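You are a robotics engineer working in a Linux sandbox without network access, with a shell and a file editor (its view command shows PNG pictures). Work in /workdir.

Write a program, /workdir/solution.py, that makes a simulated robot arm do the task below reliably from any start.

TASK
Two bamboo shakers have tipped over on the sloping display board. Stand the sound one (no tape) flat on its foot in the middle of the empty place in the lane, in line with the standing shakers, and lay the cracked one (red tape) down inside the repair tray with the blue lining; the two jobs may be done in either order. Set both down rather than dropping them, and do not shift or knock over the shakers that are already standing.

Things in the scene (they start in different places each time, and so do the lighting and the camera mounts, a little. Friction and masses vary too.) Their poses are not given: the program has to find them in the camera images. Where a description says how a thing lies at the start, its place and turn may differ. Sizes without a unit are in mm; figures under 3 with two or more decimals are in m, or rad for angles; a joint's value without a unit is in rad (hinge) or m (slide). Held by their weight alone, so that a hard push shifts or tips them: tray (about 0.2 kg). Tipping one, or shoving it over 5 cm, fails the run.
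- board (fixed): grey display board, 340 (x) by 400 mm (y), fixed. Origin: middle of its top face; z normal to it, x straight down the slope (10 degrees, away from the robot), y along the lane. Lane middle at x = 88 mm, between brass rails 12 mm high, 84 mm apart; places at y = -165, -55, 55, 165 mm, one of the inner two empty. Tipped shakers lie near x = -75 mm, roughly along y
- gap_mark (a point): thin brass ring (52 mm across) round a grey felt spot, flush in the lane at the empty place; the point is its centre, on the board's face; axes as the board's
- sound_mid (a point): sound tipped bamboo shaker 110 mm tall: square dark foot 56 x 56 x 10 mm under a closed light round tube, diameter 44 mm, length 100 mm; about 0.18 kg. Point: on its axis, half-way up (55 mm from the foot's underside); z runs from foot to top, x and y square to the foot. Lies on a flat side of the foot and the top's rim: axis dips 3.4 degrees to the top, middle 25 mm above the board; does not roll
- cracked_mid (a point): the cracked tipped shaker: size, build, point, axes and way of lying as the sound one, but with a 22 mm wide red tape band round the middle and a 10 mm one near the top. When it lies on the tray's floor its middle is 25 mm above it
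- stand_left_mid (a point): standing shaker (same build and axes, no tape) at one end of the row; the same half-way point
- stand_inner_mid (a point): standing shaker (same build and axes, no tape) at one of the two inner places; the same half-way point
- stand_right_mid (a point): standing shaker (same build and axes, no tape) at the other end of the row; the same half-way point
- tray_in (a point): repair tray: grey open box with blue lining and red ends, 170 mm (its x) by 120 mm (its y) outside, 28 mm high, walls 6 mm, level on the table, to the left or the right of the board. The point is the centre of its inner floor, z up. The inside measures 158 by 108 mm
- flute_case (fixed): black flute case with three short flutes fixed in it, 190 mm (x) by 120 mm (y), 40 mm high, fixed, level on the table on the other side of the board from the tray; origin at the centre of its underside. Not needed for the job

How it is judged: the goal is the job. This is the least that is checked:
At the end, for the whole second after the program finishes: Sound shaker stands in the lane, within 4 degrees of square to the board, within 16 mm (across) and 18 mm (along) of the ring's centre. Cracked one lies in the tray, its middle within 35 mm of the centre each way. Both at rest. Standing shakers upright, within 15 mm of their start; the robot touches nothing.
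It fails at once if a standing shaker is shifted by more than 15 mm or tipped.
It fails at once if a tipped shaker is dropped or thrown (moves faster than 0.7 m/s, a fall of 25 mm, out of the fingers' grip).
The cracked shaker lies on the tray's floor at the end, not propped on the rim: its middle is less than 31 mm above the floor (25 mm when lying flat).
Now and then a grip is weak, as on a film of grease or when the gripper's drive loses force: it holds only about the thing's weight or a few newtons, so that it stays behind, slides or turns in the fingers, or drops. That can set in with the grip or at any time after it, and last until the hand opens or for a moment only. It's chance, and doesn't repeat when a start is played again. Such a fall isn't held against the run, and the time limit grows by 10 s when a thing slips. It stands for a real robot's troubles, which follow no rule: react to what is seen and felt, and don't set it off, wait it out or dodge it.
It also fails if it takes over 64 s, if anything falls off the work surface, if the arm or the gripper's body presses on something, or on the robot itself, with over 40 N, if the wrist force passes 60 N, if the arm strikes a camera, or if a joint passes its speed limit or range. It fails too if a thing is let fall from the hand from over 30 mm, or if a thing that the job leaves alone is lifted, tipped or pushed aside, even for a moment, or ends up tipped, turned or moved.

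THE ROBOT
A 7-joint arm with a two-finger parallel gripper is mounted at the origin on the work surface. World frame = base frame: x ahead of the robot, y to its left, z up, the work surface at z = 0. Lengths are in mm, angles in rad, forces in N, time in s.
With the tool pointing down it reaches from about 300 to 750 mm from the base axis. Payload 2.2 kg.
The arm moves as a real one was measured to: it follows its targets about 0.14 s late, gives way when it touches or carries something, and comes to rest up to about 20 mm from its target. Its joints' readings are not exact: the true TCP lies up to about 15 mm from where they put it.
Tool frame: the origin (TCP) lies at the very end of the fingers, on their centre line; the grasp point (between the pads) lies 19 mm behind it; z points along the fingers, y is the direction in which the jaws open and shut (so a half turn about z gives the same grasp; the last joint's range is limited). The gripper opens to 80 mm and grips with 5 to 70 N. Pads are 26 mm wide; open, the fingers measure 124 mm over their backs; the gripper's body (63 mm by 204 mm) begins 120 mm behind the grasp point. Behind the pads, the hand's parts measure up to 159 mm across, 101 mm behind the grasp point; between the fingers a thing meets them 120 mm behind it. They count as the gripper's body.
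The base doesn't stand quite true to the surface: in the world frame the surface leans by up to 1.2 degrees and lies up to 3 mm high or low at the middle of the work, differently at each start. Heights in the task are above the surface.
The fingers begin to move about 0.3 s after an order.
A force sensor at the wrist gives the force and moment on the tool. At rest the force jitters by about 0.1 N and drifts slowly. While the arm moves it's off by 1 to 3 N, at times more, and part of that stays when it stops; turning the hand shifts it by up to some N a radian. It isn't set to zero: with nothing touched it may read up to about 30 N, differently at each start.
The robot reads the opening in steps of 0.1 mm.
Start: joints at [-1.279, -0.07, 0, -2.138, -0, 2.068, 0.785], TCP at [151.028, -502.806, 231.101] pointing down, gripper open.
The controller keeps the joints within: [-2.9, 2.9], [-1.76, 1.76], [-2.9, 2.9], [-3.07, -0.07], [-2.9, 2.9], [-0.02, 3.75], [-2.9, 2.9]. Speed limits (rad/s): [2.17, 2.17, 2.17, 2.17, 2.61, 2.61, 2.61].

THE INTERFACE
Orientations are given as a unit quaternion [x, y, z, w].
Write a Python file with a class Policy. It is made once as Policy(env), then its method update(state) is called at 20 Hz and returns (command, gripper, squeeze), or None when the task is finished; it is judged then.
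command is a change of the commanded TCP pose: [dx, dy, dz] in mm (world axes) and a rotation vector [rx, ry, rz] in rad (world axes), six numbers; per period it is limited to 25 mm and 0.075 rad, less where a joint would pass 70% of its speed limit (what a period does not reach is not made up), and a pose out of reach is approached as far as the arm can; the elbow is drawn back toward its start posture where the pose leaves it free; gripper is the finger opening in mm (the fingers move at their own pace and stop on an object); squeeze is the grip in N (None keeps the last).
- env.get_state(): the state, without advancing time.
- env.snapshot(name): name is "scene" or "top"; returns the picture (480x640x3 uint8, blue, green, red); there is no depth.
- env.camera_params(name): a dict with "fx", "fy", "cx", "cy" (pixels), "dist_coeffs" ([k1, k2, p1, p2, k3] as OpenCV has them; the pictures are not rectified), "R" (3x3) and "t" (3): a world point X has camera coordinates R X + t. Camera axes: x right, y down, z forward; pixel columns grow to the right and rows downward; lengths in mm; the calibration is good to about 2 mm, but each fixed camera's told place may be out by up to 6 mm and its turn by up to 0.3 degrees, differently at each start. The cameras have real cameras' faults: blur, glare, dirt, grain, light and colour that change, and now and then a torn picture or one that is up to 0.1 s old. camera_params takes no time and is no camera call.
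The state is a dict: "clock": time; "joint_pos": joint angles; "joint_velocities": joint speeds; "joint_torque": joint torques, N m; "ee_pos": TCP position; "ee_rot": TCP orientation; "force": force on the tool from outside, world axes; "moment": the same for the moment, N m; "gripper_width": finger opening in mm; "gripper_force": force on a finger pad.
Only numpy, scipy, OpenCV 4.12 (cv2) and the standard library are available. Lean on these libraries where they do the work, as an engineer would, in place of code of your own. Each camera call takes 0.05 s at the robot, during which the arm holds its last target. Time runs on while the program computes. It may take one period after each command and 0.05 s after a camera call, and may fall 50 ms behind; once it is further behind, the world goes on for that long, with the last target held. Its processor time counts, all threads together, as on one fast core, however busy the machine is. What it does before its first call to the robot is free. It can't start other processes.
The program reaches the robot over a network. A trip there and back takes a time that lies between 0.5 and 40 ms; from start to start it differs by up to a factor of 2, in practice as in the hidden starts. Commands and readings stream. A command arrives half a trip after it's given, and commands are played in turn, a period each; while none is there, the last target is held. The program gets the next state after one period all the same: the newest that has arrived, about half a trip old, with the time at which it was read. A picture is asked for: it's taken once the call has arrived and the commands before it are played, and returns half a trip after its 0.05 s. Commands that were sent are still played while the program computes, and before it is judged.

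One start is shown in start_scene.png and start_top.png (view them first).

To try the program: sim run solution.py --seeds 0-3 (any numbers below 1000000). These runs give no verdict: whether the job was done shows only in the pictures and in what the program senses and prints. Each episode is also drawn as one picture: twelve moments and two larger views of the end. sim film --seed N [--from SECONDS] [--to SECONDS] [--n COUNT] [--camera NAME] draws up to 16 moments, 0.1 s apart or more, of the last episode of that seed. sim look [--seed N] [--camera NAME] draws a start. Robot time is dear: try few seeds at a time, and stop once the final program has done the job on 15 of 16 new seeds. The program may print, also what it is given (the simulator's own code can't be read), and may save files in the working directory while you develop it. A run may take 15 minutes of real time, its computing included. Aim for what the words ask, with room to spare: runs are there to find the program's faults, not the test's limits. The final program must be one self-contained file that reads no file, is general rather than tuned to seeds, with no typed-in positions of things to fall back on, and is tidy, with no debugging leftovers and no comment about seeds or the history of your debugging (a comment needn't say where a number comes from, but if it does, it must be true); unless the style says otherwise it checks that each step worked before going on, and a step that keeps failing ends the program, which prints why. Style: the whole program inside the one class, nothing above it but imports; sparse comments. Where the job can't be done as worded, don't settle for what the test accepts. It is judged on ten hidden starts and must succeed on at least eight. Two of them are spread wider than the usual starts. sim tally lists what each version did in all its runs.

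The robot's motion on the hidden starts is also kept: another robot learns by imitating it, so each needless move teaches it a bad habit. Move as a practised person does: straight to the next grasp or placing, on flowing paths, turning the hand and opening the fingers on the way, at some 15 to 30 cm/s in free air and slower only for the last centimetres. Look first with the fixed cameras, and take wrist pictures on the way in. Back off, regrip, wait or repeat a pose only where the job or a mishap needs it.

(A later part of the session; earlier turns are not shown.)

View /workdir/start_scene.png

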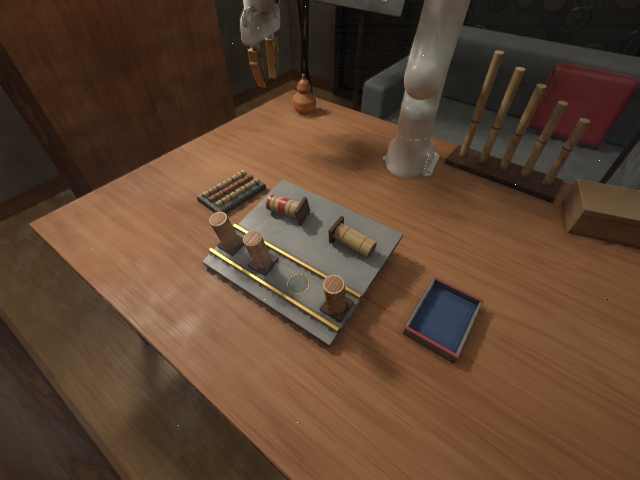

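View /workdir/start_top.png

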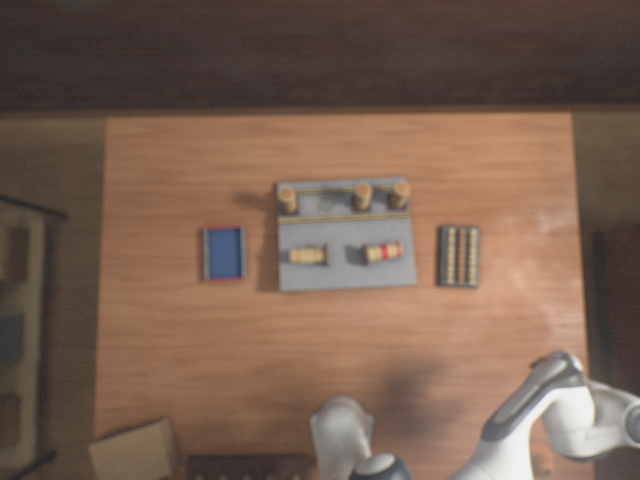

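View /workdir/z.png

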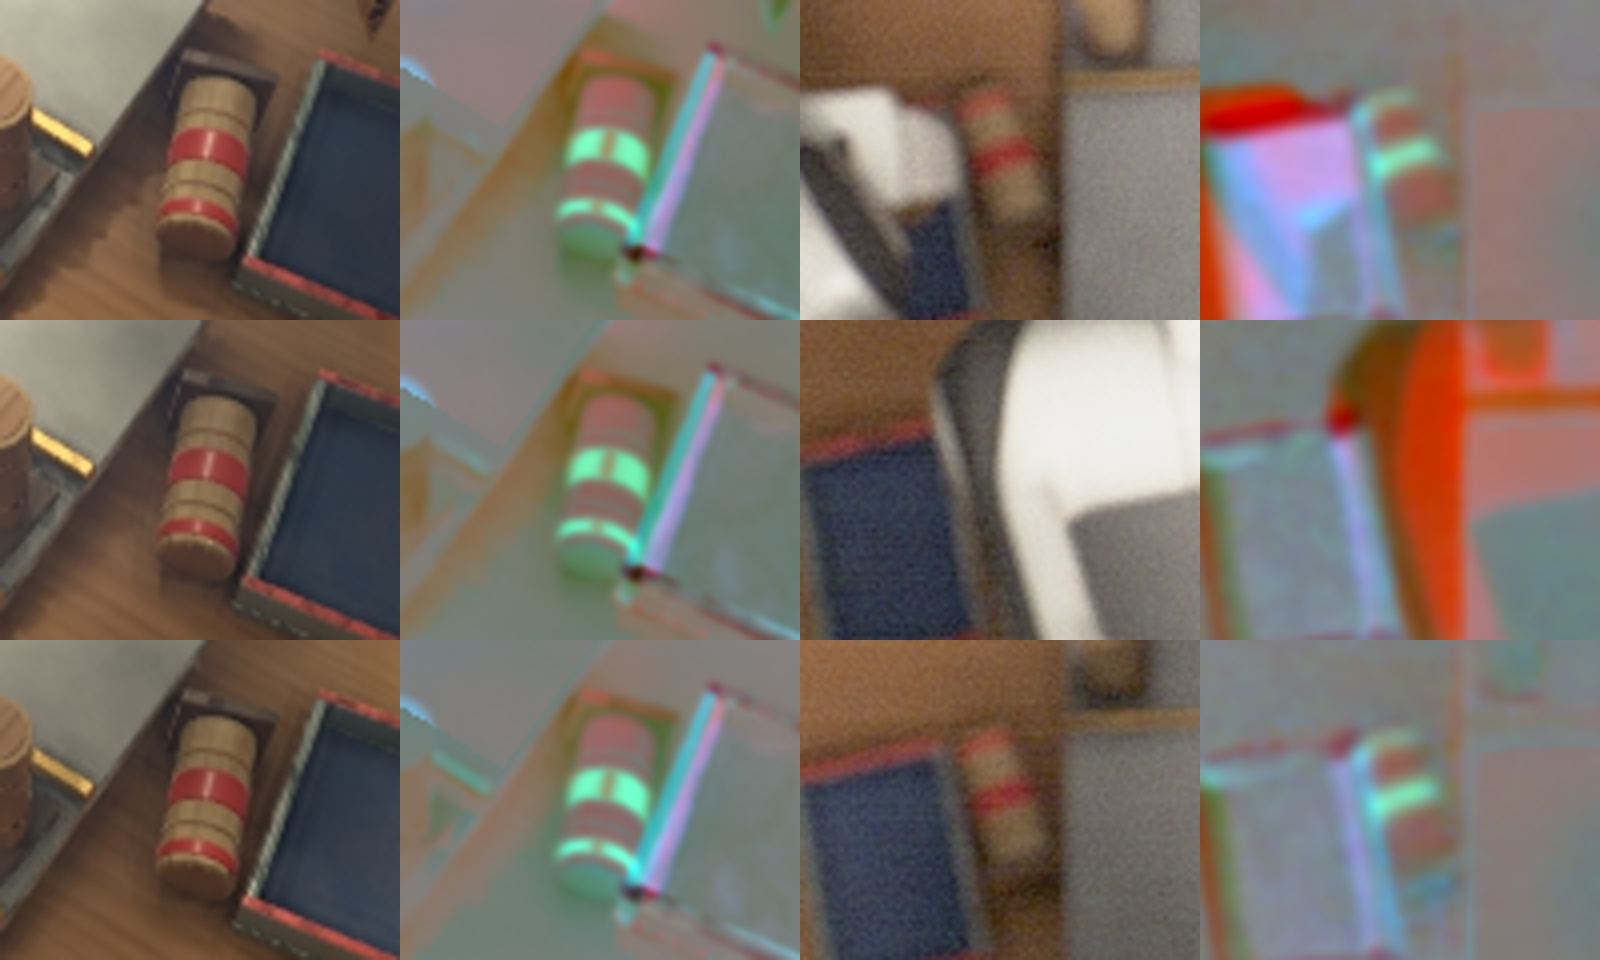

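```bash
cd /workdir && cat src/a_head.py src/b_job.py src/c_geom.py
```

```bash
cd /workdir && cat src/d_vision.py
```

```bash
cd /workdir && cat src/e_plan.py src/f_motion.py; cat dev_tail.py inj.sh mk.sh rp.py f1.py t8.py
```

```text
from collections import deque
from itertools import product
from types import SimpleNamespace as Record

import cv2
import numpy as np
from scipy.spatial import ConvexHull
from scipy.spatial.transform import Rotation


class Policy:
    """Stands the sound shaker in the lane and lays the cracked one in the tray.

    Poses are 4x4 matrices in mm. Things are found by fitting solid models to the edges in both cameras;
    the hand is found the same way, which corrects the joint readings. Steps are generators that yield one
    command per period and raise RuntimeError on a mishap.
    """

    PERIOD, TO_METRES = .05, np.array([.001] * 3 + [1] * 3)
    SLOPE, DIP, BOARD_HEIGHT = np.radians(10), np.radians(3.4), 52.0
    LANE_X, PLACES = 88.0, (-165.0, -55.0, 55.0, 165.0)
    DOWNHILL_DRIFT, NEAR = 2.0, 9.0
    OPEN, NARROW, SQUEEZE = 80.0, 64.0, 30.0
    FAST, TURN_RATE = 260.0, 1.15
    SEEN, ATTEMPTS = .36, 6
    JOINT_LOW = np.array([-2.9, -1.76, -2.9, -3.07, -2.9, -.02, -2.9])
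    JOINT_HIGH = np.array([2.9, 1.76, 2.9, -.07, 2.9, 3.75, 2.9])
    # Target lead, in rad, that it takes to get each joint past its friction.
    STICTION = np.array([2, 5, 2.5, 4.5, 13, 11, 13]) / 1000
    # Rough look of each material: warmth, redness, log brightness / 8.
    COLOURS = dict(table=(.2, .12, 0), grey=(.03, 0, 0), brass=(.25, .07, .01), bamboo=(.18, .075, .02),
                   cap=(.2, .12, -.01), foot=(.1, .06, -.08), tape=(.25, .23, -.02), blue=(-.13, -.05, -.03),
                   finger=(.23, .09, -.045))

    def __init__(self, env):
        self.env = env
        self.sound, self.cracked = [
            Record(name=name, taped=taped, solids=self.shaker_model(taped), pose=None, grip=None,
                   placed=False, confirmed=False)
            for name, taped in (("sound", False), ("cracked", True))]
        self.limbs = self.limb_models()
        self.cameras = {"scene": self.camera("scene", .8), "top": self.camera("top", 1.3)}
        # Seven joint offsets and a shift between the arm's and the cameras' frames, and their spread.
        self.offsets, self.doubt = np.zeros(10), np.diag([.007] * 7 + [3.] * 3)
        self.opening, self.held, self.slips = self.OPEN, None, 0
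        self.program = self.run()

    def update(self, state):
        self.state = state
        return next(self.program, None)

    # ---- the job ----

    def run(self):
        self.start_motion()
        if not any(self.survey() for _ in range(3)):
            print("Stopped: the board, the tray and the two tipped shakers could not all be found.")
            return
        for mishaps in range(self.ATTEMPTS):
            try:
                if mishaps and not self.held:
                    yield from self.recover()
                while shaker := self.held or next((s for s in (self.sound, self.cracked) if not s.placed), None):
                    if not self.held:
                        yield from self.pick(shaker)
                    goal = yield from self.put_down(shaker)
                    yield from self.let_go(shaker, goal)
                if not (self.sound.confirmed and self.cracked.confirmed):
                    yield from self.pause()
                    self.check_placed(self.look_both())
                print("Done: the sound shaker stands in the lane and the cracked one lies in the tray.")
                return
            except RuntimeError as mishap:
                print(f"Mishap at {self.state['clock']:.1f} s: {mishap}.")
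        print("Stopped: too many mishaps.")

    def survey(self):
        views = self.look_both(frames=2)
        if self.find_board(views) < self.SEEN or self.find_tray(views) < self.SEEN:
            return False
        self.empty = {name: self.without_tipped_shakers(name, image) for name, image in views.items()}
        self.sound.pose = None
        for shaker in (self.cracked, self.sound):
            fit = self.find_shaker(views, shaker)
            if fit.score < self.SEEN:
                return False
            shaker.pose = shaker.first_pose = fit.pose
        return True

    def pick(self, shaker):
        grasp, gripped_pose = self.plan_grasp(shaker)
        away = -grasp[:3, 2] if self.upright(shaker.pose) else self.support(shaker.pose[:3, 3])[:3, 2]
        self.opening = self.OPEN
        yield from self.travel(self.pose((90 if self.upright(shaker.pose) else 66) * away) @ grasp)
        views = yield from self.find_hand()
        self.check_placed(views, insist=False)
        legs = [(self.pose(20 * away) @ grasp, 130), (grasp, 60)]
        if self.aside(grasp, away) > 7:
            legs.insert(0, (self.pose(48 * away) @ grasp, 110))
        if (yield from self.feel(legs, grasp, away, light=5, linger=5)):
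            if self.height(grasp, away) > self.NEAR:
                raise RuntimeError("the fingers met something on the way in")
            yield from self.glide(self.pose(4 * away) @ self.route[-1], 50)
        self.opening, widths = 0.0, [self.OPEN]
        while len(widths) < 40 and (widths[-1] > 60 or abs(widths[-1] - widths[-2]) > .4):
            yield from self.tick()
            widths.append(self.state["gripper_width"])
        if not 36 < widths[-1] < 50:
            raise RuntimeError(f"the fingers closed to {widths[-1]:.0f} mm, not on the tube")
        shaker.grip = np.linalg.inv(self.hand()) @ gripped_pose
        shaker.grip[1, 3] = 0
        self.held, self.slips = shaker, 0

    def put_down(self, shaker):
        """Carries the held shaker to its goal and lowers it until it rests there."""
        watch_grip = shaker is self.sound
        goal = self.plan_placing(shaker)
        for _ in range(6):
            if not self.above(goal):
                for command in self.carry(shaker, goal):
                    yield command
                    # A slipping foot could catch on the rail: see where it is before going on.
                    if watch_grip and self.slips > 3:
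                        watch_grip = False
                        break
            if shaker is self.sound or self.slips:
                views = yield from self.find_hand()
                self.find_in_hand(views, shaker)
                goal = self.plan_placing(shaker)
                if not self.above(goal):
                    continue
            legs = [(self.pose(h * goal.up) @ goal.hand, speed) for h, speed in ((34, 150), (11, 70), (-12, 24))
                    if h < 0 or self.height(goal.hand, goal.up) > h + 6]
            yield from self.feel(legs, goal.hand, goal.up, light=1.9, linger=6)
            if self.height(goal.hand, goal.up) < self.NEAR:
                return goal
            self.slips += 1
            yield from self.glide(self.pose(15 * goal.up) @ self.route[-1], 70)
        raise RuntimeError(f"the {shaker.name} shaker would not go down into place")

    def carry(self, shaker, goal):
        middle = (self.route[-1] @ shaker.grip)[:3, 3]
        ground = self.support(middle)
        rise = (80 if self.upright(shaker.pose) else 65) - (middle - ground[:3, 3]) @ ground[:3, 2]
        if rise > 0:
            yield from self.glide(self.pose(rise * ground[:3, 2]) @ self.route[-1], 170)
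        yield from self.travel(self.pose(goal.hover * goal.up) @ goal.hand)

    def let_go(self, shaker, goal):
        self.held, self.opening = None, goal.opening
        shaker.placed, shaker.confirmed = goal.final, False
        if not (yield from self.hold_until(lambda: self.state["gripper_width"] > 45)):
            raise RuntimeError("the fingers did not open")
        if self.upright(goal.pose):
            yield from self.glide(self.route[-1] @ self.pose((0, 0, -95)), 200)
        else:
            yield from self.glide(self.pose(70 * goal.up) @ self.route[-1], 170)
        if not goal.final:
            raise RuntimeError(f"the {shaker.name} shaker had to be put down for a new grip")

    def aside(self, pose, up):
        return np.linalg.norm(np.cross((self.route[-1] - pose)[:3, 3], up))

    def above(self, goal):
        return self.aside(goal.hand, goal.up) < 16 and np.linalg.norm(self.turn_between(self.route[-1], goal.hand)) < .17

    def check_placed(self, views, insist=True):
        """Checks the shakers that were put down; without `insist`, an unclear view is left to a later check."""
        for shaker in (self.sound, self.cracked):
            if shaker.placed and not shaker.confirmed:
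                fit = self.refit(views, shaker)
                if fit.score < self.SEEN and not insist:
                    continue
                if fit.score < self.SEEN or not self.is_placed(shaker, fit.pose):
                    raise RuntimeError(f"the {shaker.name} shaker is not seen in its place")
                shaker.pose, shaker.confirmed = fit.pose, insist

    def is_placed(self, shaker, pose):
        if shaker is self.sound:
            local = np.linalg.inv(self.board) @ pose
            return local[2, 2] > np.cos(.07) and (abs(local[:3, 3] - (self.LANE_X, self.gap, 55)) < (11, 11, 7)).all()
        local = np.linalg.inv(self.tray) @ pose
        return abs(local[2, 2]) < .17 and (abs(local[:3, 3] - (0, 0, 25)) < (28, 28, 8)).all()

    def recover(self):
        """Opens and raises the hand and finds both shakers again, moving out of the cameras' way if need be."""
        self.opening = max(self.NARROW, self.state["gripper_width"])
        yield from self.hold_until(lambda: self.state["gripper_width"] > 45)
        yield from self.glide(self.pose((0, 0, np.clip(180 - self.route[-1][2, 3], 0, 70))) @ self.route[-1], 170)
        yield from self.pause()
        if self.find_again(score=.55, evidence=60):
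            return
        lookout = self.pose(turn=(0, 0, -.5)) @ self.route[-1]
        lookout[2, 3] = max(lookout[2, 3], 230)
        yield from self.travel(lookout)
        yield from self.pause()
        if not self.find_again(score=self.SEEN, evidence=0):
            raise RuntimeError("a shaker cannot be found")

    def find_again(self, score, evidence):
        views = self.look_both(frames=2)
        self.fit_tray(views, self.tray)
        stayed = {s.name: self.refit(views, s) for s in (self.sound, self.cracked)}
        surest_first = sorted((self.sound, self.cracked), key=lambda s: -stayed[s.name].score)
        for other_known, shaker in zip((False, True), surest_first):
            fit = stayed[shaker.name]
            if other_known or fit.score < .6:
                fit = max(fit, self.find_shaker(views, shaker, shaker.pose[:3, 3], other_known), key=lambda f: f.score)
            if fit.score < score or fit.evidence < evidence:
                return False
            shaker.pose = fit.pose
            shaker.placed = shaker.confirmed = self.is_placed(shaker, fit.pose)
        return True

    def other(self, shaker):
        return self.cracked if shaker is self.sound else self.sound

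    # ---- geometry and models ----

    @staticmethod
    def pose(shift=(0, 0, 0), turn=(0, 0, 0)):
        T = np.eye(4)
        T[:3, :3] = cv2.Rodrigues(np.array(turn, float))[0]
        T[:3, 3] = shift
        return T

    @staticmethod
    def apply(T, points):
        return np.asarray(points, float) @ T[:3, :3].T + T[:3, 3]

    @staticmethod
    def turn_between(A, B):
        return Rotation.from_matrix(B[:3, :3] @ A[:3, :3].T).as_rotvec()

    def difference(self, A, B):
        return np.append((B - A)[:3, 3], self.turn_between(A, B))

    def nudged(self, T, change):
        result = self.pose(turn=change[3:]) @ T
        result[:3, 3] = T[:3, 3] + change[:3]
        return result

    @staticmethod
    def blend(poses, weights):
        T = np.average(poses, axis=0, weights=weights)
        u, _, vt = np.linalg.svd(T[:3, :3])
        T[:3, :3] = u @ vt
        return T

    def solid(self, corners, material):
        planes = ConvexHull(corners).equations
        planes = planes[np.unique(planes.round(4) + 0.0, axis=0, return_index=True)[1]]
        return Record(corners=np.array(corners, float), planes=planes, colour=self.COLOURS[material])

    def box(self, xs, ys, zs, material):
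        return self.solid([(x, y, z) for x in xs for y in ys for z in zs], material)

    def drum(self, radius, zs, material):
        angles = np.arange(14) * np.pi / 7
        return self.solid([(radius * np.cos(a), radius * np.sin(a), z) for a in angles for z in zs], material)

    def moved(self, solids, T):
        inverse = np.linalg.inv(T)
        return [Record(corners=self.apply(T, s.corners), planes=s.planes @ inverse, colour=s.colour) for s in solids]

    def shaker_model(self, taped):
        cuts = (-45, -11, 11, 41, 51, 55) if taped else (-45, 55)
        tube = [self.drum(22.2, zs, "tape" if i % 2 else "bamboo") for i, zs in enumerate(zip(cuts, cuts[1:]))]
        return tube + [self.box((-28, 28), (-28, 28), (-55, -45), "foot"), self.drum(17, (54, 55.3), "cap")]

    def board_model(self, places):
        solids = [self.box((-170, 170), (-200, 200), (-14, 0), "grey")]
        for side in (-1, 1):
            xs = self.LANE_X + side * np.array([42, 51])
            solids += [self.box(xs, (-200, 200), (0, 10.5), "grey"), self.box(xs, (-200, 200), (10.5, 12), "brass")]
        shaker = self.shaker_model(False)
        for y in places:
            solids += self.moved(shaker, self.pose((self.LANE_X, y, 55)))
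        return solids

    def tray_model(self):
        solids = [self.box((-79, 79), (-54, 54), (-2, 0), "blue")]
        for s in (-1, 1):
            solids += [self.box((-79, 79), (s * 54, s * 60), (-4, 24), "grey"),
                       self.box((s * 79, s * 85), (-60, 60), (-4, 23), "grey"),
                       self.box((s * 79, s * 85), (-60, 60), (23, 24), "tape")]
        return solids

    def hand_model(self, width):
        back = ((0, -2), (4, -2), (19, -38), (31, -75), (39, -121), (0, -121))
        fingers = [self.solid([(x, s * (width / 2 + y), z) for x in (-13, 13) for y, z in back], "finger") for s in (-1, 1)]
        shell = ((19, 90, -139), (18, 100, -149), (20, 96, -198), (18, 90, -208))
        body = self.solid([(i * x, j * y, z) for i in (-1, 1) for j in (-1, 1) for x, y, z in shell], "grey")
        return fingers + [body, self.drum(44, (-330, -214), "grey")]

    def limb_models(self):
        """Coarse arm links, by frame, for what they hide from the cameras."""
        return [(2, self.drum(65, (-330, 0), "grey")), (3, self.drum(62, (-85, 85), "grey")),
                (4, self.box((-45, 45), (-45, 70), (-330, -130), "grey")),
                (4, self.box((-45, 45), (30, 125), (-200, 50), "grey")), (5, self.drum(50, (-55, 40), "grey")),
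                (7, self.drum(42, (-400, -325), "grey")), (7, self.box((-25, 25), (0, 90), (-250, -214), "grey"))]

    def arm_solids(self):
        frames = self.links(self.state["joint_pos"] + self.offsets[:7])
        return [self.moved([solid], frames[i])[0] for i, solid in self.limbs]

    def robot_solids(self):
        return self.moved(self.hand_model(self.state["gripper_width"]), self.hand()) + self.arm_solids()

    def fixtures(self):
        return self.board_solids + self.tray_solids

    def lying(self, support, x, y, heading):
        return (support @ self.pose((x, y, 25), (0, 0, heading)) @ self.pose(turn=(0, np.pi / 2 + self.DIP, 0)))

    @staticmethod
    def upright(shaker_pose):
        return abs(shaker_pose[2, 2]) > .75

    @staticmethod
    def jacobian(frames):
        """Hand motion (m, rad) per joint motion, and its damped inverse."""
        axes = frames[:7, :3, 2]
        J = np.vstack([np.cross(axes, frames[7, :3, 3] - frames[:7, :3, 3]).T / 1000, axes.T])
        return J, J.T @ np.linalg.inv(J @ J.T + 1e-3 * np.eye(6))

    def links(self, joints):
        """Frames of the seven joints and of the TCP."""
        frames, T = [], np.eye(4)
        for q, a, d, twist in zip(joints, (0, 0, 0, 82.5, -82.5, 0, 88), (333, 0, 316, 0, 384, 0, 0),
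                                  (0, -1, 1, 1, -1, 1, 1)):
            c, s, ca, sa = np.cos(q), np.sin(q), 1 - abs(twist), twist
            T = T @ np.array([[c, -s, 0, a], [s * ca, c * ca, -sa, -sa * d], [s * sa, c * sa, ca, ca * d], [0, 0, 0, 1]])
            frames.append(T)
        return np.array(frames + [T @ self.pose((0, 0, 312.3), (0, 0, -.785))])
```

```text
    # ---- vision ----

    def look(self, name, frames):
        """A picture as warmth, redness and log brightness."""
        shots = [self.env.snapshot(name) for _ in range(frames)]
        image = cv2.GaussianBlur(np.mean(shots, axis=0, dtype=np.float32), (0, 0), self.cameras[name].blur)
        # Glare lifts even the darkest colour nearby; take that veil off.
        darkest = cv2.resize(image, None, fx=.25, fy=.25, interpolation=cv2.INTER_AREA).min(2)
        darkest = cv2.GaussianBlur(cv2.erode(darkest, np.ones((11, 11))), (0, 0), 3)
        veil = cv2.resize(1.1 * (darkest - 40).clip(0), image.shape[1::-1])
        blue, green, red = [(channel - veil).clip(0) for channel in cv2.split(image)]
        total = blue + green + red + 30
        return cv2.merge([(red - blue) / total, (red - green) / total, cv2.log(total) / 8])

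    def look_both(self, frames=1):
        views, self.posed = {}, {}
        for name in self.cameras:
            views[name] = self.look(name, frames)
            self.posed[name] = self.env.get_state()["joint_pos"]
        return views

    def camera(self, name, blur):
        p = self.env.camera_params(name)
        T = np.eye(4)
        T[:3, :3], T[:3, 3] = p["R"], p["t"]
        return Record(T=T, blur=blur, focal=np.array([p["fx"], p["fy"]]), centre=np.array([p["cx"], p["cy"]]),
                      radial=np.asarray(p["dist_coeffs"])[[4, 1, 0]])

    def project(self, name, points):
        cam = self.cameras[name]
        p = self.apply(cam.T, points)
        p = p[..., :2] / p[..., 2:]
        r2 = (p * p).sum(-1, keepdims=True)
        return p * (1 + r2 * np.polyval(cam.radial, r2)) * cam.focal + cam.centre

    @staticmethod
    def sample(image, pixels):
        return cv2.remap(image, pixels.astype(np.float32), None, cv2.INTER_LINEAR, borderMode=cv2.BORDER_REPLICATE)

    @staticmethod
    def first_hit(eye, points, solids):
        """Index of the solid seen first on the ray to each point; -1 for none."""
        rays = (points - eye).astype(np.float32)
        nearest, index = np.full(len(rays), np.inf), np.full(len(rays), -1)
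        for i, s in enumerate(solids):
            rate = s.planes[:, :3].astype(np.float32) @ rays.T + np.float32(1e-9)
            t = -(s.planes @ np.append(eye, 1)).astype(np.float32)[:, None] / rate
            enter, leave = np.where(rate < 0, t, 0).max(0), np.where(rate > 0, t, 9).min(0)
            hit = (enter < leave) & (enter < nearest)
            nearest[hit], index[hit] = enter[hit], i
        return index

    def outline(self, name, solids, others, spacing):
        """Visible outline points of the solids, with their outward directions and expected colour steps."""
        eye = np.linalg.inv(self.cameras[name].T)[:3, 3]
        points, outward, owner = [], [], []
        for i, s in enumerate(solids):
            loop = s.corners[cv2.convexHull(self.project(name, s.corners).astype(np.float32), returnPoints=False)[:, 0]]
            sides = np.roll(loop, -1, 0) - loop
            normals = np.cross(sides, loop - eye)
            lengths = np.linalg.norm(normals, axis=1) + 1e-9
            normals *= (np.sign(((loop - loop.mean(0)) * normals).sum(1)) / lengths)[:, None]
            run = np.append(0, np.cumsum(lengths / np.linalg.norm(loop - eye, axis=1)))
            at = np.interp(np.arange(spacing / 2, run[-1], spacing), run, np.arange(len(run)))
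            k = at.astype(int)
            points.append(loop[k] + sides[k] * (at - k)[:, None])
            outward.append(normals[k])
            owner.append(np.full(len(k), i))
        points, outward, owner = map(np.concatenate, (points, outward, owner))
        scene = solids + others
        inner, outer = self.first_hit(eye, np.vstack([points - 1.5 * outward, points + 2 * outward]), scene).reshape(2, -1)
        colours = np.array([s.colour for s in scene] + [self.COLOURS["table"]])
        step = colours[outer] - colours[inner]
        keep = (inner == owner) & (np.linalg.norm(step, axis=1) > .04)
        return points[keep], outward[keep], step[keep]

    def fit(self, views, solids, others, place, spread, start=None, rounds=(6.0, 2.0), spacing=5.0, search=0):
        """Fits place(p, camera), the solids' pose, to the pictures, for p ~ N(0, spread @ spread.T).

        Returns p, its remaining spread and the share of the outline that the pictures confirm.
        With `search`, the first round starts from the best of that many random values of p.
        """
        n = spread.shape[1]
        z = np.zeros(n) if start is None else np.linalg.lstsq(spread, start, rcond=None)[0]
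        offsets = np.arange(-14, 14.1, .5)
        for first, window in zip([True] + [False] * len(rounds), rounds):
            slopes, profiles, contrasts = [], [], []
            for name, image in views.items():
                T = place(spread @ z, name)
                points, outward, step = self.outline(name, self.moved(solids, T), others, spacing)
                if len(points) == 0:
                    continue
                pixels = self.project(name, points)
                normal = self.project(name, points + outward) - pixels
                normal /= np.linalg.norm(normal, axis=1, keepdims=True)
                local = self.apply(np.linalg.inv(T), points)
                nudged = np.array([self.apply(place(spread @ (z + d), name), local) for d in .02 * np.eye(n)])
                slopes.append(((self.project(name, nudged) - pixels) * normal).sum(-1).T / .02)
                line = pixels[:, None] + offsets[:, None] * normal[:, None]
                half = self.cameras[name].blur * 1.25 * normal[:, None]
                change = self.sample(image, line + half) - self.sample(image, line - half)
                size = np.linalg.norm(step, axis=1, keepdims=True)
                along = np.einsum("nsc,nc->ns", change, step / size).clip(0)
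                along *= (along / (np.linalg.norm(change, axis=2) + 1e-6)) ** 2
                strength = (along / (.22 * size + .015)) ** 2
                profiles.append(strength / (1 + .6 * strength.max(1, keepdims=True)))
                contrasts.append(size[:, 0])
            if not slopes:
                return Record(p=spread @ z, spread=spread, score=0.0, evidence=0.0)
            J, profile = np.vstack(slopes), np.vstack(profiles)
            dz = np.zeros(n)
            if first and search:
                trials = np.random.default_rng(0).normal(size=(search, n))
                soft = np.log(.15 + cv2.GaussianBlur(profile, (0, 0), 2.5, sigmaY=.01))
                column = (trials @ J.T * 2 + len(offsets) / 2).astype(int).clip(0, len(offsets) - 1)
                dz = trials[(soft[np.arange(len(J)), column].sum(1) - (trials ** 2).sum(1)).argmax()]
            for width in np.geomspace(window, 1.0, 12):
                near = profile * np.exp(-.5 * ((offsets - (J @ dz)[:, None]) / width) ** 2) / (5 * width)
                mass = near.sum(1) + 1e-9
                weight = mass / (mass + .15) / 3
                information = J.T @ (J * weight[:, None]) + np.eye(n)
                dz = np.linalg.solve(information, J.T @ (weight * (near @ offsets) / mass) - z)
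            z = z + dz
        contrast = np.minimum(np.concatenate(contrasts) / .14, 1) ** 2
        return Record(p=spread @ z, spread=spread @ np.linalg.cholesky(np.linalg.inv(information)),
                      score=contrast @ (mass / (mass + .15)) / (contrast.sum() + 3), evidence=contrast.sum())

    def plan_view(self, name, image, points):
        return self.sample(image, self.project(name, points))

    def best_match(self, view, template, angles):
        """Highest response of the view to the turned template, and its angle, at each cell."""
        middle = ((template.shape[1] - 1) / 2, (template.shape[0] - 1) / 2)
        responses = []
        for angle in angles:
            turn = cv2.getRotationMatrix2D(middle, np.degrees(angle), 1)
            turned = np.atleast_3d(cv2.warpAffine(template, turn, template.shape[1::-1]))
            responses.append(sum(cv2.filter2D(view[..., c], -1, turned[..., c], borderType=cv2.BORDER_REPLICATE)
                                 for c in range(template.shape[2])))
        return np.max(responses, 0), angles[np.argmax(responses, 0)]

    @staticmethod
    def pattern(reach, cell, patches):
        """Zero-mean template from (half x, half y, centre x, channel, value) rectangles; later ones overwrite."""
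        x, y = np.meshgrid(*[np.arange(-reach, reach + 1, cell)] * 2, indexing="ij")
        template = np.full(x.shape + (1 + max(p[3] for p in patches),), np.nan, np.float32)
        for hx, hy, cx, channel, value in patches:
            template[(abs(x - cx) <= hx) & (abs(y) <= hy), channel] = value
        return np.nan_to_num(template - np.nanmean(template, axis=(0, 1)))

    def find_board(self, views):
        grid = np.stack(np.meshgrid(np.arange(100, 950, 6.), np.arange(-550, 550, 6.), [self.BOARD_HEIGHT], indexing="ij"), -1)[:, :, 0]
        warmth = self.plan_view("top", views["top"], grid)[..., :1]
        template = self.pattern(300, 6, [(192, 222, 0, 0, 1), (167, 200, 0, 0, -1), (143, 176, 0, 0, np.nan)])
        response, angle = self.best_match(warmth, template, np.radians(np.arange(-24, 25, 3.)))
        response[(grid[..., 0] < 300) | (np.linalg.norm(grid, axis=2) > 750)] = -np.inf
        cell = np.unravel_index(response.argmax(), response.shape)
        rough = self.pose(grid[cell], (0, 0, angle[cell])) @ self.pose(turn=(0, self.SLOPE, 0))

        def misplaced(p, name):
            q = p[6:12] if name == "scene" else p[12:]
            T = self.cameras[name].T
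            return np.linalg.inv(T) @ self.pose(q[:3], q[3:]) @ T

        def place(p, name):
            return misplaced(p, name) @ rough @ self.pose(p[:3], p[3:6])

        spread = np.diag([15, 15, 6, .012, .012, .04] + 2 * ([3.] * 3 + [.003] * 3))
        fit = self.fit(views, self.board_model(self.PLACES[::3]), [], place, spread, rounds=(6, 3), spacing=10)
        fits = [self.fit(views, self.board_model([y for y in self.PLACES if y != gap]), [], place, spread, fit.p, (2,), 8)
                for gap in self.PLACES[1:3]]
        best = int(fits[1].score > fits[0].score)
        fit, self.gap = fits[best], self.PLACES[1 + best]
        for name, cam in self.cameras.items():
            cam.T = cam.T @ misplaced(fit.p, name)
        self.board = rough @ self.pose(fit.p[:3], fit.p[3:6])
        self.table = self.board @ self.pose(turn=(0, -self.SLOPE, 0)) @ self.pose((0, 0, -self.BOARD_HEIGHT))
        self.board_solids = self.moved(self.board_model([y for y in self.PLACES if y != self.gap]), self.board)
        return fit.score

    def find_tray(self, views):
        local = np.stack(np.meshgrid(np.arange(-250, 250, 5.), np.arange(-550, 550, 5.), [15.], indexing="ij"), -1)[:, :, 0]
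        view = self.plan_view("top", views["top"], self.apply(self.table, local))
        template = self.pattern(130, 5, [(100, 75, 0, 0, 0), (75, 50, 0, 0, -1), (90, 55, 0, 1, 1), (75, 55, 0, 1, 0)])
        response, angle = self.best_match(view, template, np.radians(np.arange(-45, 46, 5.)))
        response[abs(local[..., 1]) < 240] = -np.inf
        cell = np.unravel_index(response.argmax(), response.shape)
        return self.fit_tray(views, self.table @ self.pose((*local[cell][:2], 6), (0, 0, angle[cell])))

    def fit_tray(self, views, guess):
        def place(p, _=None):
            return guess @ self.pose(p[:3], (0, 0, p[3]))

        fit = self.fit(views, self.tray_model(), self.board_solids + self.robot_solids(), place, np.diag([8, 8, 2, .08]),
                       rounds=(4, 2), spacing=8)
        self.tray = place(fit.p)
        self.tray_solids = self.moved(self.tray_model(), self.tray)
        return fit.score

    def paint(self, name, image, points, colour):
        hull = cv2.convexHull(self.project(name, points).astype(np.float32))
        cv2.fillConvexPoly(image, hull.round().astype(np.int32), tuple(map(float, colour)))

    def without_tipped_shakers(self, name, image):
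        area = self.apply(self.board, np.stack(np.meshgrid(np.linspace(-165, 20, 9), np.linspace(-195, 195, 9), [0.]), -1)[:, :, 0])
        empty = image.copy()
        self.paint(name, empty, area.reshape(-1, 3), np.median(self.plan_view(name, image, area), axis=(0, 1)))
        return empty

    def support(self, point):
        """Frame of the surface under a point."""
        for frame, half in ((self.board, (170, 200)), (self.tray, (82, 57))):
            if (abs(self.apply(np.linalg.inv(frame), point)[:2]) < half).all():
                return frame
        return self.table

    def shaker_guesses(self, changes, taped, frame, centre, reach, upright):
        """Poses on one surface where the pictures differ from the empty scene as a shaker would make them."""
        cell = 5.0
        axes = [np.arange(c - r, c + r + 1, cell) for c, r in zip(centre, reach)]
        local = np.stack(np.meshgrid(*axes, [55. if upright else 25.], indexing="ij"), -1)[:, :, 0]
        view = sum(self.plan_view(name, change, self.apply(frame, local)) for name, change in changes.items())
        ground = np.array(self.COLOURS["grey" if frame is self.board else "blue" if frame is self.tray else "table"])
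        parts = [(35, 35, 0, None), (20, 20, 0, "bamboo")] if upright else [
            (70, 40, 0, None), (50, 20, 5, "bamboo"), (5, 28, -50, "foot"), (10, 20, 0, "tape" if taped else "bamboo")]
        template = self.pattern(85, cell, [(hx, hy, cx, c, self.COLOURS[part][c] - ground[c] if part else 0)
                                           for hx, hy, cx, part in parts for c in range(3)])
        response, angle = self.best_match(view, template, np.radians(np.arange(0, 1 if upright else 360, 15.)))
        guesses = []
        for _ in range(2):
            i = np.unravel_index(response.argmax(), response.shape)
            response[np.linalg.norm(local - local[i], axis=2) < 60] = -np.inf
            if self.support(self.apply(frame, local[i])) is not frame:
                continue
            if upright:
                guesses += [frame @ self.pose(local[i], (0, 0, turn)) for turn in (0, .52, -.52)]
            else:
                guesses += [self.lying(frame, *local[i][:2], angle[i] + turn) for turn in (0, np.pi)]
        return guesses

    def fit_shaker(self, views, shaker, guess, others, sigmas, **options):
        """Fits a shaker near a guess; sigmas are shifts and turns along the guess's own axes."""
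        def place(p, _=None):
            return guess @ self.pose(p[:3], p[3:])

        fit = self.fit(views, shaker.solids, others, place, np.diag(sigmas), **options)
        fit.pose = place(fit.p)
        return fit

    def fit_resting(self, views, shaker, guess, others, looseness):
        upright = self.upright(guess)
        if not upright:
            guess = min((guess @ self.pose(turn=(0, 0, k * np.pi / 2)) for k in range(4)), key=lambda T: T[2, 0])
        sigmas = (7, 7, 2, .03, .03, .2) if upright else (2 * looseness, 6, 8, .12, .03 * looseness, .04 * looseness)
        return self.fit_shaker(views, shaker, guess, others, sigmas, rounds=(4, 2), search=500)

    def refit(self, views, shaker):
        other = self.other(shaker)
        return self.fit_resting(views, shaker, shaker.pose,
                                self.fixtures() + self.robot_solids() + self.moved(other.solids, other.pose), 2)

    def find_shaker(self, views, shaker, fell_at=None, other_known=True):
        """Looks for a shaker among the tipped ones on the board, or around the point where it fell."""
        other, covered = self.other(shaker), self.robot_solids()
        if other_known and other.pose is not None:
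            covered += self.moved(other.solids, other.pose)
        changes = {name: views[name] - self.empty[name] for name in views}
        for name, change in changes.items():
            change -= np.median(change[120:360:8, 160:480:8], axis=(0, 1))
            for solid in covered:
                self.paint(name, change, solid.corners, (0, 0, 0))
        if fell_at is None:
            guesses = self.shaker_guesses(changes, shaker.taped, self.board, (-70, 0), (110, 210), False)
        else:
            guesses = [guess for frame in (self.board, self.tray, self.table) for upright in (False, True)
                       for guess in self.shaker_guesses(changes, shaker.taped, frame,
                                                        self.apply(np.linalg.inv(frame), fell_at)[:2], (230, 230), upright)]
        fits = [self.fit_resting(views, shaker, guess, self.fixtures() + covered, 1 if fell_at is None else 3)
                for guess in guesses]
        return max(fits, key=lambda fit: fit.score, default=Record(score=0.0))

    def find_hand(self):
        """Once the hand has slowed, corrects the joint readings by where the cameras see it."""
        yield from self.pause()
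        views = self.look_both()
        others = self.fixtures() + self.arm_solids()
        for shaker in (self.sound, self.cracked):
            others += self.moved(shaker.solids, shaker.pose)
        spread = np.linalg.cholesky(self.doubt @ self.doubt.T + np.diag([.0015] * 7 + [2.5] * 3) ** 2)
        fit = self.fit(views, self.hand_model(self.state["gripper_width"]), others,
                       lambda p, name: self.hand(self.offsets + p, self.posed[name]), spread, rounds=(4, 2), search=1200)
        if fit.score > .2:
            jump = self.hand(self.offsets + fit.p) @ np.linalg.inv(self.hand())
            self.offsets, self.doubt = self.offsets + fit.p, fit.spread
            for poses in (self.route, self.sent):
                poses.extend([jump @ T for T in poses])
        return views

    def find_in_hand(self, views, shaker):
        """Measures how the shaker sits in the fingers, in which it can slide, roll and swing."""
        others = self.fixtures() + self.robot_solids() + self.moved(self.other(shaker).solids, self.other(shaker).pose)
        hands = {name: self.hand(joints=joints) for name, joints in self.posed.items()}

        def near(grip, sigmas):
            def gripped(p):
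                return self.nudged(grip, np.array([*p[:3], p[3], p[4], p[5]])) @ self.pose(turn=(0, 0, p[6]))

            fit = self.fit(views, shaker.solids, others, lambda p, name: hands[name] @ gripped(p), np.diag(sigmas),
                           rounds=(3, 2), search=800)
            fit.grip = gripped(fit.p)
            return fit

        fit = near(shaker.grip, (4, 1.5, 4, .015, .05, .015, .06))
        if fit.score < (.65 if self.slips else .42):
            axis = shaker.grip[:3, 2]
            guesses = [self.pose((0, 0, -12), (0, swing, 0)) @ self.pose((0, 0, 12) + slide * axis) @ shaker.grip
                       for swing in np.arange(-1.5, 1.6, .3) for slide in (0, -25, 25)]
            fits = [near(guess, (9, 1.5, 9, .015, .12, .015, .12)) for guess in guesses]
            fit = max([fit] + [f for f in fits if f.score > fit.score + .05], key=lambda f: f.score)
        if fit.score > self.SEEN - .05:
            shaker.grip = fit.grip
        self.slips = 0
```

```text
    # ---- planning ----

    def goals(self, shaker):
        """Poses that finish the shaker's job, then ways to put it back where it was found."""
        quarters = [self.pose(turn=(0, 0, k * np.pi / 2)) for k in range(4)]
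        x, y, _ = self.apply(np.linalg.inv(self.board), shaker.first_pose[:3, 3])
        if shaker is self.sound:
            places = [(self.board @ self.pose((self.LANE_X - self.DOWNHILL_DRIFT, self.gap, 55)), self.board, 32, True)]
        else:
            places = [(self.lying(self.tray, 0, 0, heading), self.tray, 70, True) for heading in (0, np.pi)]
        places += [(self.lying(self.board, x, y, heading), self.board, 55, False) for heading in (np.pi / 2, -np.pi / 2)]
        places += [(self.board @ self.pose((x, y, 55)), self.board, 32, False)]
        return [Record(pose=pose @ q, up=ground[:3, 2], hover=hover, final=final, in_lane=final and shaker is self.sound,
                       opening=self.OPEN - 4 if self.upright(pose) else self.NARROW)
                for pose, ground, hover, final in places for q in quarters]

    def obstacles(self, shakers):
        solids = self.fixtures() + sum((self.moved(s.solids, s.pose) for s in shakers), [])
        planes = [s.planes for s in solids] + [np.linalg.inv(self.table)[2:3]]
        return np.vstack(planes).astype(np.float32), np.cumsum([0] + [len(p) for p in planes[:-1]])

    def probes(self, width, shaker=None, least=0):
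        """Points on the hand, and on a held shaker, each with the free distance it should keep."""
        points = [(x, s * (width / 2 + y), z, free) for x in (-13, 13) for s in (-1, 1)
                  for y, z, free in ((1, 0, 6), (19, -35, 15), (31, -72, 20), (39, -122, 20))]
        points += [(x, y, z, 22) for x, z in ((-20, -139), (20, -139), (-30, -200), (30, -200))
                   for y in np.linspace(-102, 102, 7)]
        points += [(x, y, z, 30) for x, y in ((-46, 0), (46, 0), (0, -46), (0, 46)) for z in (-225, -275, -325, -385)]
        points = [(*p[:3], max(p[3], least)) for p in points]
        if shaker:
            corners = [(x * r, y * r, z) for x in (-1, 1) for y in (-1, 1) for r, z in ((28, -55), (18, 0), (18, 55))]
            points += [(*p, 18) for p in self.apply(shaker.grip, corners)]
        return np.array(points)

    def room(self, hands, probes, obstacles):
        """Share of the wanted free distance at each hand pose; negative means collision."""
        planes, starts = obstacles
        points = np.vstack([self.apply(T, probes[:, :3]) for T in hands]).astype(np.float32)
        distance = np.maximum.reduceat(planes[:, :3] @ points.T + planes[:, 3:], starts).min(0)
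        return (distance.reshape(len(hands), -1) / probes[:, 3]).min(1).clip(None, 1)

    def pose_cost(self, hand, probes, obstacles, lean_weight):
        lean = np.arccos(np.clip(-hand[2, 2], -1, 1))
        room = self.room([hand], probes, obstacles)[0] if lean < 1.2 else 0
        return lean_weight * lean ** 2 + 4 * (1 - room) ** 2 if room > .1 else np.inf

    def placing_cost(self, goal, hand, probes, obstacles):
        over_neighbours = goal.in_lane * abs(hand[:3, 2] @ self.board[:3, 1])
        return self.pose_cost(hand, probes, obstacles, 1.2) + 2 * over_neighbours + 4 * (not goal.final)

    def joint_cost(self, hands):
        """Joint travel through the given poses, with penalties for limits, a straight wrist and lack of reach."""
        joints, cost = np.array(self.state["joint_pos"]), 0.0
        for start, end in zip([self.route[-1]] + hands, hands):
            for target in self.between(start, end, np.minimum(np.arange(1, 9) / 7, 1)):
                frames = self.links(joints)
                J, inverse = self.jacobian(frames)
                pull = .15 * (self.rest_joints - joints)
                step = pull + inverse @ (self.difference(frames[7], target) * self.TO_METRES - J @ pull)
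                joints = joints + step
                margin = np.minimum(joints - self.JOINT_LOW, self.JOINT_HIGH - joints)
                cost += .12 * np.linalg.norm(step) + 2 * ((.4 - margin).clip(0) ** 2).sum()
                cost += max(0, joints[5] - 2.85) ** 2
            cost += np.linalg.norm((self.links(joints)[7] - end)[:3, 3]) / 30
        return cost

    def plan_grasp(self, shaker):
        """The hand pose that best suits both picking up and putting down, and the shaker's pose once gripped.

        A skewed grasp keeps the hand away from obstacles; the closing jaws turn the shaker into line.
        """
        obstacles, goals = self.obstacles([self.other(shaker)]), self.goals(shaker)
        wide, narrow = self.probes(self.OPEN), self.probes(self.NARROW)
        up = self.support(shaker.pose[:3, 3])[:3, 2]
        variants = [(0, 0, -2), (.2, 0, -2), (-.2, 0, -2), (0, 0, 20)]
        if not self.upright(shaker.pose):
            variants += [(0, .17, -2), (0, -.17, -2)]
        options = []
        for face, tilt, (roll, skew, along) in product(range(4), (-.6, -.3, 0, .3, .55, .7, .8, .9, 1.05), variants):
            hand = (self.pose((0, 0, along), (0, 0, face * np.pi / 2 + roll)) @ self.pose(turn=(0, np.pi / 2 + tilt, 0))
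                    @ self.pose((0, 0, 16.5 - 6 * abs(np.sin(tilt)))))
            start = self.nudged(shaker.pose, np.append((0, 0, 0), skew * up))
            cost = self.pose_cost(start @ hand, wide, obstacles, .6) + 2 * abs(roll + skew) + .02 * abs(along)
            if np.isfinite(cost):
                options += [(cost + self.placing_cost(g, g.pose @ hand, narrow, obstacles), start, g.pose, hand)
                            for g in goals if (g.pose @ hand)[2, 2] < -.4]
        options = sorted((o for o in options if np.isfinite(o[0])), key=lambda o: o[0])[:5]
        if not options:
            raise RuntimeError(f"there is no room to grasp the {shaker.name} shaker")
        options = [(*o[:3], o[3] @ self.pose(turn=(0, 0, half))) for o in options for half in (0, np.pi)]
        _, start, _, hand = min(options, key=lambda o: o[0] + self.joint_cost([o[1] @ o[3], o[2] @ o[3]]))
        return start @ hand, start

    def plan_placing(self, shaker):
        obstacles, probes = self.obstacles([self.other(shaker)]), self.probes(self.NARROW)
        goals = self.goals(shaker)
        for goal in goals:
            goal.hand = goal.pose @ np.linalg.inv(shaker.grip)
            goal.cost = self.placing_cost(goal, self.pose(5 * goal.up) @ goal.hand, probes, obstacles)
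        goals = sorted((g for g in goals if np.isfinite(g.cost)), key=lambda g: g.cost)[:3]
        if not goals:
            raise RuntimeError(f"the {shaker.name} shaker cannot be put down as it is held")
        return min(goals, key=lambda g: g.cost + self.joint_cost([g.hand]))

    def between(self, start, end, shares):
        """Poses on the way from start to end, sweeping round the robot's base."""
        sweep = np.arctan2(end[1, 3], end[0, 3]) - np.arctan2(start[1, 3], start[0, 3])
        change = self.difference(start, self.pose(turn=(0, 0, -sweep)) @ end)
        return [self.pose(turn=(0, 0, u * sweep)) @ self.nudged(start, u * change) for u in shares]

    def plan_path(self, end):
        """The least bowed path to the end pose that keeps clear of everything."""
        obstacles = self.obstacles([s for s in (self.sound, self.cracked) if s is not self.held])
        probes = self.probes(44 if self.held else self.OPEN, self.held, least=28)
        shares = np.linspace(0, 1, 21)
        direct = self.between(self.route[-1], end, shares)
        first, last = self.room([direct[0], end], probes, obstacles)
        wanted = np.minimum(1, np.minimum(first + 1.5 * shares, last + 1.5 * (1 - shares))) - .05
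        best = (-np.inf, direct)
        for back, up in sorted(product((0, 25, 50, 80), (0, 20, 45, 80, 130)), key=lambda b: np.hypot(*b)):
            bow = up * self.board[:3, 2] - back * self.board[:3, 0]
            path = [self.pose(np.sin(np.pi * u) * bow) @ T for u, T in zip(shares, direct)]
            spare = (self.room(path, probes, obstacles) - wanted).min()
            if spare >= 0:
                return path
            best = max(best, (spare - np.hypot(back, up) / 1000, path), key=lambda b: b[0])
        return best[1]

    # ---- motion ----

    def hand(self, offsets=None, joints=None):
        offsets = self.offsets if offsets is None else offsets
        joints = self.state["joint_pos"] if joints is None else joints
        return self.pose(offsets[7:]) @ self.links(joints + offsets[:7])[7]

    def start_motion(self):
        self.rest_joints = np.array(self.state["joint_pos"])
        self.route = deque([self.hand()] * 10, maxlen=10)
        self.sent = deque([self.hand()] * 5, maxlen=5)
        self.trims = deque([np.zeros(6)] * 3, maxlen=3)
        self.forces = deque([self.state["force"]], maxlen=20)
        self.stride, self.lead, self.directions = np.zeros(3), np.zeros(6), np.zeros(7)
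        self.speed, self.gain = 0.0, 0.0

    def expected(self):
        """Where the arm should be now, as it lags its targets."""
        return self.blend([self.sent[0], self.sent[1]], (1, 1))

    def lead_change(self, step):
        """The target leads the path against the joints' friction and the arm's tendency to overshoot."""
        if not self.gain:
            self.stride = np.zeros(3)
            return np.zeros(6)
        J, inverse = self.jacobian(self.links(self.state["joint_pos"]))
        self.directions = (self.directions + (inverse @ (step * self.TO_METRES) / .002).clip(-.5, .5)).clip(-1, 1)
        lead = J @ (self.STICTION * self.directions) / self.TO_METRES
        lead[:3] += 3 * (step[:3] - self.stride).clip(-3, 3)
        change, self.lead, self.stride = lead - self.lead, lead, step[:3]
        return change

    def tick(self, target=None):
        """One period: smooths the route, trims out the arm's following error and watches grip and force."""
        self.route.append(self.route[-1] if target is None else target)
        reference, before, earlier = self.blend(self.route, np.hanning(12)[1:-1]), self.hand(), self.state
        error = self.difference(before, self.expected())
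        self.trims.append(self.gain * (error - sum(self.trims)))
        step = self.difference(self.sent[-1], reference)
        command = step + self.trims[-1] + self.lead_change(step)
        self.sent.append(reference)
        yield command, self.opening, self.SQUEEZE
        elapsed = max(self.state["clock"] - earlier["clock"], self.PERIOD)
        for _ in range(min(5, round(elapsed / self.PERIOD) - 1)):
            self.sent.append(reference)
            self.trims.append(np.zeros(6))
        self.speed = np.linalg.norm((self.hand() - before)[:3, 3]) / elapsed
        self.forces.append(self.state["force"])
        if self.held:
            self.held.pose = self.hand() @ self.held.grip
            width = self.state["gripper_width"]
            self.slips += self.state["gripper_force"] < .7 * self.SQUEEZE or abs(width - earlier["gripper_width"]) > .5
            if width < 30:
                name, self.held = self.held.name, None
                raise RuntimeError(f"the {name} shaker slipped out of the fingers")
        if np.linalg.norm(self.forces[-1] - np.median(self.forces, axis=0)) > 22:
            self.forces = deque([self.forces[-1]], maxlen=20)
            yield from self.halt()
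            raise RuntimeError("the hand ran into something")

    def halt(self, relief=(0, 0, 0)):
        """Takes the target back to where the arm is, and stops trimming so that it does not press."""
        self.route.extend([self.pose(relief) @ self.expected()] * self.route.maxlen)
        self.gain = 0.0
        yield from self.tick()

    def follow(self, path, speed):
        steps = np.array([self.difference(a, b) for a, b in zip(path, path[1:])])
        times = np.maximum(np.linalg.norm(steps[:, :3], axis=1) / speed, np.linalg.norm(steps[:, 3:], axis=1) / self.TURN_RATE)
        times = np.append(0, np.cumsum(times + 1e-6))
        self.gain = .14
        for t in np.linspace(0, times[-1], max(1, round(times[-1] / self.PERIOD)) + 1)[1:]:
            at = np.interp(t, times, np.arange(len(path)))
            k = min(int(at), len(steps) - 1)
            yield from self.tick(self.nudged(path[k], (at - k) * steps[k]))

    def glide(self, end, speed):
        yield from self.follow([self.route[-1], end], speed)

    def travel(self, end):
        yield from self.follow(self.plan_path(end), self.FAST)

    def hold_until(self, done, periods=30):
        for _ in range(periods):
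            if done():
                return True
            yield from self.tick()
        return False

    def pause(self):
        for _ in range(8):
            yield from self.tick()
        yield from self.hold_until(lambda: self.speed < 32)

    def feel(self, legs, end, up, light, linger):
        """Glides along (pose, speed) legs toward `end`; stops and returns True when pushed back along `up`.

        Close to the end a push of `light` newtons is enough; further off it takes a firm one.
        """
        def steps():
            for pose, speed in legs:
                yield from self.glide(pose, speed)
            for _ in range(linger):
                yield from self.tick()

        free = None
        for command in steps():
            yield command
            close = self.height(end, up) < self.NEAR
            if free is None or not close:
                free = np.median(list(self.forces)[-9:-2] or self.forces, axis=0)
            pushes = (np.array([self.forces[-1], self.state["force"]]) - free) @ up
            limit = light if close else 5
            if pushes.min() > limit or pushes[-1] > 2 * limit:
                yield from self.halt(up)
                return True
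        return False

    def height(self, pose, up):
        return (self.hand() - pose)[:3, 3] @ up


import pickle, os, time
_Base = Policy
class _Env:
    def __init__(s, env, rec): s.e=env; s.rec=rec
    def get_state(s): return s.e.get_state()
    def camera_params(s,n): s.rec[n+'_p']=s.e.camera_params(n); return s.rec[n+'_p']
    def snapshot(s,n):
        im=s.e.snapshot(n); s.rec['shots'].append((n,im,s.e.get_state())); return im
class Policy(_Base):
    def __init__(s, env):
        np.set_printoptions(precision=2,suppress=True,linewidth=200)
        s.rec=dict(shots=[],log=[],events=[]); super().__init__(_Env(env,s.rec))
    def say(s,*a): print('%.2f'%s.state['clock'],*a)
    def note(s,kind,**k):
        s.rec['events'].append(dict(kind=kind,nshots=len(s.rec['shots']),state=s.state,offsets=s.offsets.copy(),doubt=s.doubt.copy(),poses=[s.sound.pose,s.cracked.pose],grips=[s.sound.grip,s.cracked.grip],held=s.held and s.held.name,**k))
    def update(s,st):
        try: c=super().update(st)
        except Exception:
            import traceback; traceback.print_exc(); print(traceback.format_exc()); c=None
        s.rec['log'].append((st,s.sent[-1],s.expected(),s.hand(),c))
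        if c is None or (st['clock']>62 and not hasattr(s,'saved')):
            s.saved=1
            n=len([f for f in os.listdir('/workdir/data') if f.startswith('r')])
            pickle.dump(s.rec,open('/workdir/data/r%03d.pkl'%n,'wb')); print('saved',n)
        return c
    def fit(s,*a,**k):
        s.last=super().fit(*a,**k); return s.last
    def find_hand(s):
        o=s.offsets.copy()
        v=yield from super().find_hand()
        s.note('hand',before=o)
        s.say('hand',(s.hand()-s.hand(0*o))[:3,3].round(1),'step',(s.hand()-s.hand(o))[:3,3].round(1),'%.2f'%s.last.score,'err',(s.hand()-s.route[-1])[:3,3].round(1))
        return v
    def find_in_hand(s,v,sh):
        g=sh.grip.copy(); sl=s.slips; t=time.process_time(); n=len(s.rec['events']); s.note('inhand'); super().find_in_hand(v,sh); d=s.difference(g,sh.grip)
        s.say('inhand',d[:3].round(1),np.degrees(d[3:]).round(1),'slips %d score %.2f t %.2f'%(sl,s.last.score,time.process_time()-t))
    def plan_grasp(s,sh):
        t=time.process_time(); G,S=super().plan_grasp(sh); g=np.linalg.inv(G)@S; s.say('grasp',sh.name,'axis',g[:3,2],'at',g[:3,3].round(),'skew %.2f'%np.linalg.norm(s.turn_between(S,sh.pose)),'t %.2f'%(time.process_time()-t)); return G,S
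    def put_down(s,sh):
        s.say('gripped %.1f %.1f'%(s.state['gripper_width'],s.state['gripper_force']),sh.grip[:3,3].round(1))
        g=yield from super().put_down(sh)
        d=s.difference(g.hand,s.hand()); s.say('down',d[:3].round(1),'h %.1f'%(d[:3]@g.up),np.degrees(d[3:]).round(1),'touch',s.gain==0); return g
    def refit(s,v,sh):
        f=super().refit(v,sh); L=np.linalg.inv(s.board@s.pose((88,s.gap,0)) if sh is s.sound else s.tray)@f.pose
        s.note('refit',which=sh.name,pose=f.pose)
        s.say('refit',sh.name,L[:3,3].round(1),L[:3,2],'yaw %.0f'%((np.degrees(np.arctan2(L[1,0],L[0,0]))+45)%90-45),'%.2f ev %.0f'%(f.score,f.evidence)); return f
    def find_shaker(s,v,sh,at=None,*a):
        f=super().find_shaker(v,sh,at,*a)
        if at is not None and f.score:
            L=np.linalg.inv(s.board)@f.pose; s.note('found',which=sh.name,pose=f.pose); s.say('found',sh.name,L[:3,3].round(1),L[:3,2],'%.2f ev %.0f'%(f.score,f.evidence))
        return f
cd /workdir; f=inj_$1_$2.py; (cat dev.py; echo "WHO='$1';WHEN=$2;TICKS=${4:-8};WIDE=${5:-62.}"; cat inj_tail.py) > $f; sim run $f --seeds $3 | grep -v -e printed -e gripped | cut -c1-170; rm $f
cd /workdir; cat src/*.py > solution.py; cat solution.py dev_tail.py > dev.py
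from off import *
np.set_printoptions(precision=2,suppress=True,linewidth=220)
def rec(n): return pickle.load(open('/workdir/data/r%03d.pkl'%n,'rb'))
def setup(Pol,r):
    first={n:[s[1] for s in r['shots'][:4] if s[0]==n] for n in('scene','top')}
    P=Pol(Env({**first,'scene_p':r['scene_p'],'top_p':r['top_p'],'state':r['log'][0][0]}));P.state=r['log'][0][0];P.rest_joints=P.state['joint_pos'];P.start_motion();P.survey();return P
def at(P,r,e,frames=1):
    sh=r['shots'][e['nshots']-2*frames:e['nshots']];im={n:[s[1] for s in sh if s[0]==n] for n in P.cameras}
    P.env=Env({**im,'state':e['state']});v=P.look_both(frames);P.posed={s[0]:s[2]['joint_pos'] for s in sh}
    P.state=e['state'];P.offsets=e['offsets'].copy();P.doubt=e['doubt'];P.sound.pose,P.cracked.pose=e['poses'];P.sound.grip,P.cracked.grip=e['grips']
    return v,{n:im[n][0] for n in im}
def trace(r,a=0,b=99,k=1):
    Pol=load();P=Pol.__new__(Pol);L=r['log']
    for i in range(1,len(L),k):
        st,ref,ex,H,c=L[i]
        if a<=st['clock']<=b: print('%.2f'%st['clock'],H[:3,3].round(1),'v %3.0f'%(np.linalg.norm((H-L[i-1][3])[:3,3])/max(.01,st['clock']-L[i-1][0]['clock'])),'err',(H-ex)[:3,3].round(1),'%.1f'%np.degrees(np.linalg.norm(P.turn_between(H,ex))),'F',(st['force']-L[0][0]['force']).round(1),'w %.1f %.1f'%(st['gripper_width'],st['gripper_force']),c and c[1])
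from rp import *
Pol=load();r=rec(21);P=setup(Pol,r);T=[]
ev=[e for e in r['events'] if e['kind']=='found' and e['which']=='cracked']
for e in ev[:3]:
    v,im=at(P,r,e,2)
    for c in P.cameras:
        pt=P.apply(P.board,[-8,250,-30]);ch=v[c]-P.empty[c];ch-=np.median(ch[120:360:8,160:480:8],axis=(0,1))
        T+=[draw(P,c,im[c],[],centre=pt,half=(50,40),sc=4),draw(P,c,(128+ch*600).clip(0,255).astype(np.uint8),[],centre=pt,half=(50,40),sc=4)]
cv2.imwrite('z.png',tile(T,4))
# kinematic dry run of the planner on stored starts
from off import *
Pol=load()
np.set_printoptions(precision=2,suppress=True,linewidth=200)
for i,f in enumerate(sorted(glob.glob('data/g*.pkl'))):
    d=pickle.load(open(f,'rb'));P=Pol(Env(d));P.state=dict(d['state']);P.start_motion()
    t=time.process_time();ok=P.survey();out=[i,ok,'%.2f'%(time.process_time()-t)]
    def go(end):
        path=P.plan_path(end);mid=P.between(path[0],end,[.5])[0];q=P.state['joint_pos'].copy();vmax=0
        ob=P.obstacles([s for s in (P.sound,P.cracked) if s is not P.held]);room=P.room(path,P.probes(44 if P.held else 80,P.held,28),ob).min()
        tr=[];P.tick=lambda T:[tr.append(T)]
        list(P.follow(path,260))
        for T in tr:
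          q0=q.copy()
          for it in range(2):
            F=P.links(q);H=F[-1];z=F[:7,:3,2];J=np.vstack([np.cross(z,H[:3,3]-F[:7,:3,3]).T/1000,z.T]);Ji=np.linalg.pinv(J)
            q=q+Ji@(P.difference(H,T)*[.001,.001,.001,1,1,1])+(it==0)*np.clip(.02*(np.eye(7)-Ji@J)@(P.rest_joints-q),-.015,.015)
          if T is not tr[0]:vmax=max(vmax,(abs(q-q0)/.05/([2.17]*4+[2.61]*3)).max())
        P.state['joint_pos']=q;P.route.append(end)
        print('   bow %3.0f room %.2f T %.1f vmax %.2f'%(np.linalg.norm((path[10]-mid)[:3,3]),room,len(tr)*.05,vmax))
    print(*out)
    for s in (P.sound,P.cracked):
        t=time.process_time();G,S=P.plan_grasp(s);t=time.process_time()-t;s.grip=np.linalg.inv(G)@S;print('   skew %.2f room %.2f'%(np.linalg.norm(P.turn_between(S,s.pose)),P.room([G],P.probes(80),P.obstacles([P.other(s)]))[0]),end='')
        print('  ',s.name,s.grip[:3,2],s.grip[:3,3],'%.3f'%t)
        go(P.pose(66*P.board[:3,2])@G);P.held=s;t=time.process_time();g=P.plan_placing(s);go(P.pose(g.hover*g.up)@g.hand);P.held=None;s.pose=g.pose;P.route.append(g.hand@P.pose((0,0,-95)))
```

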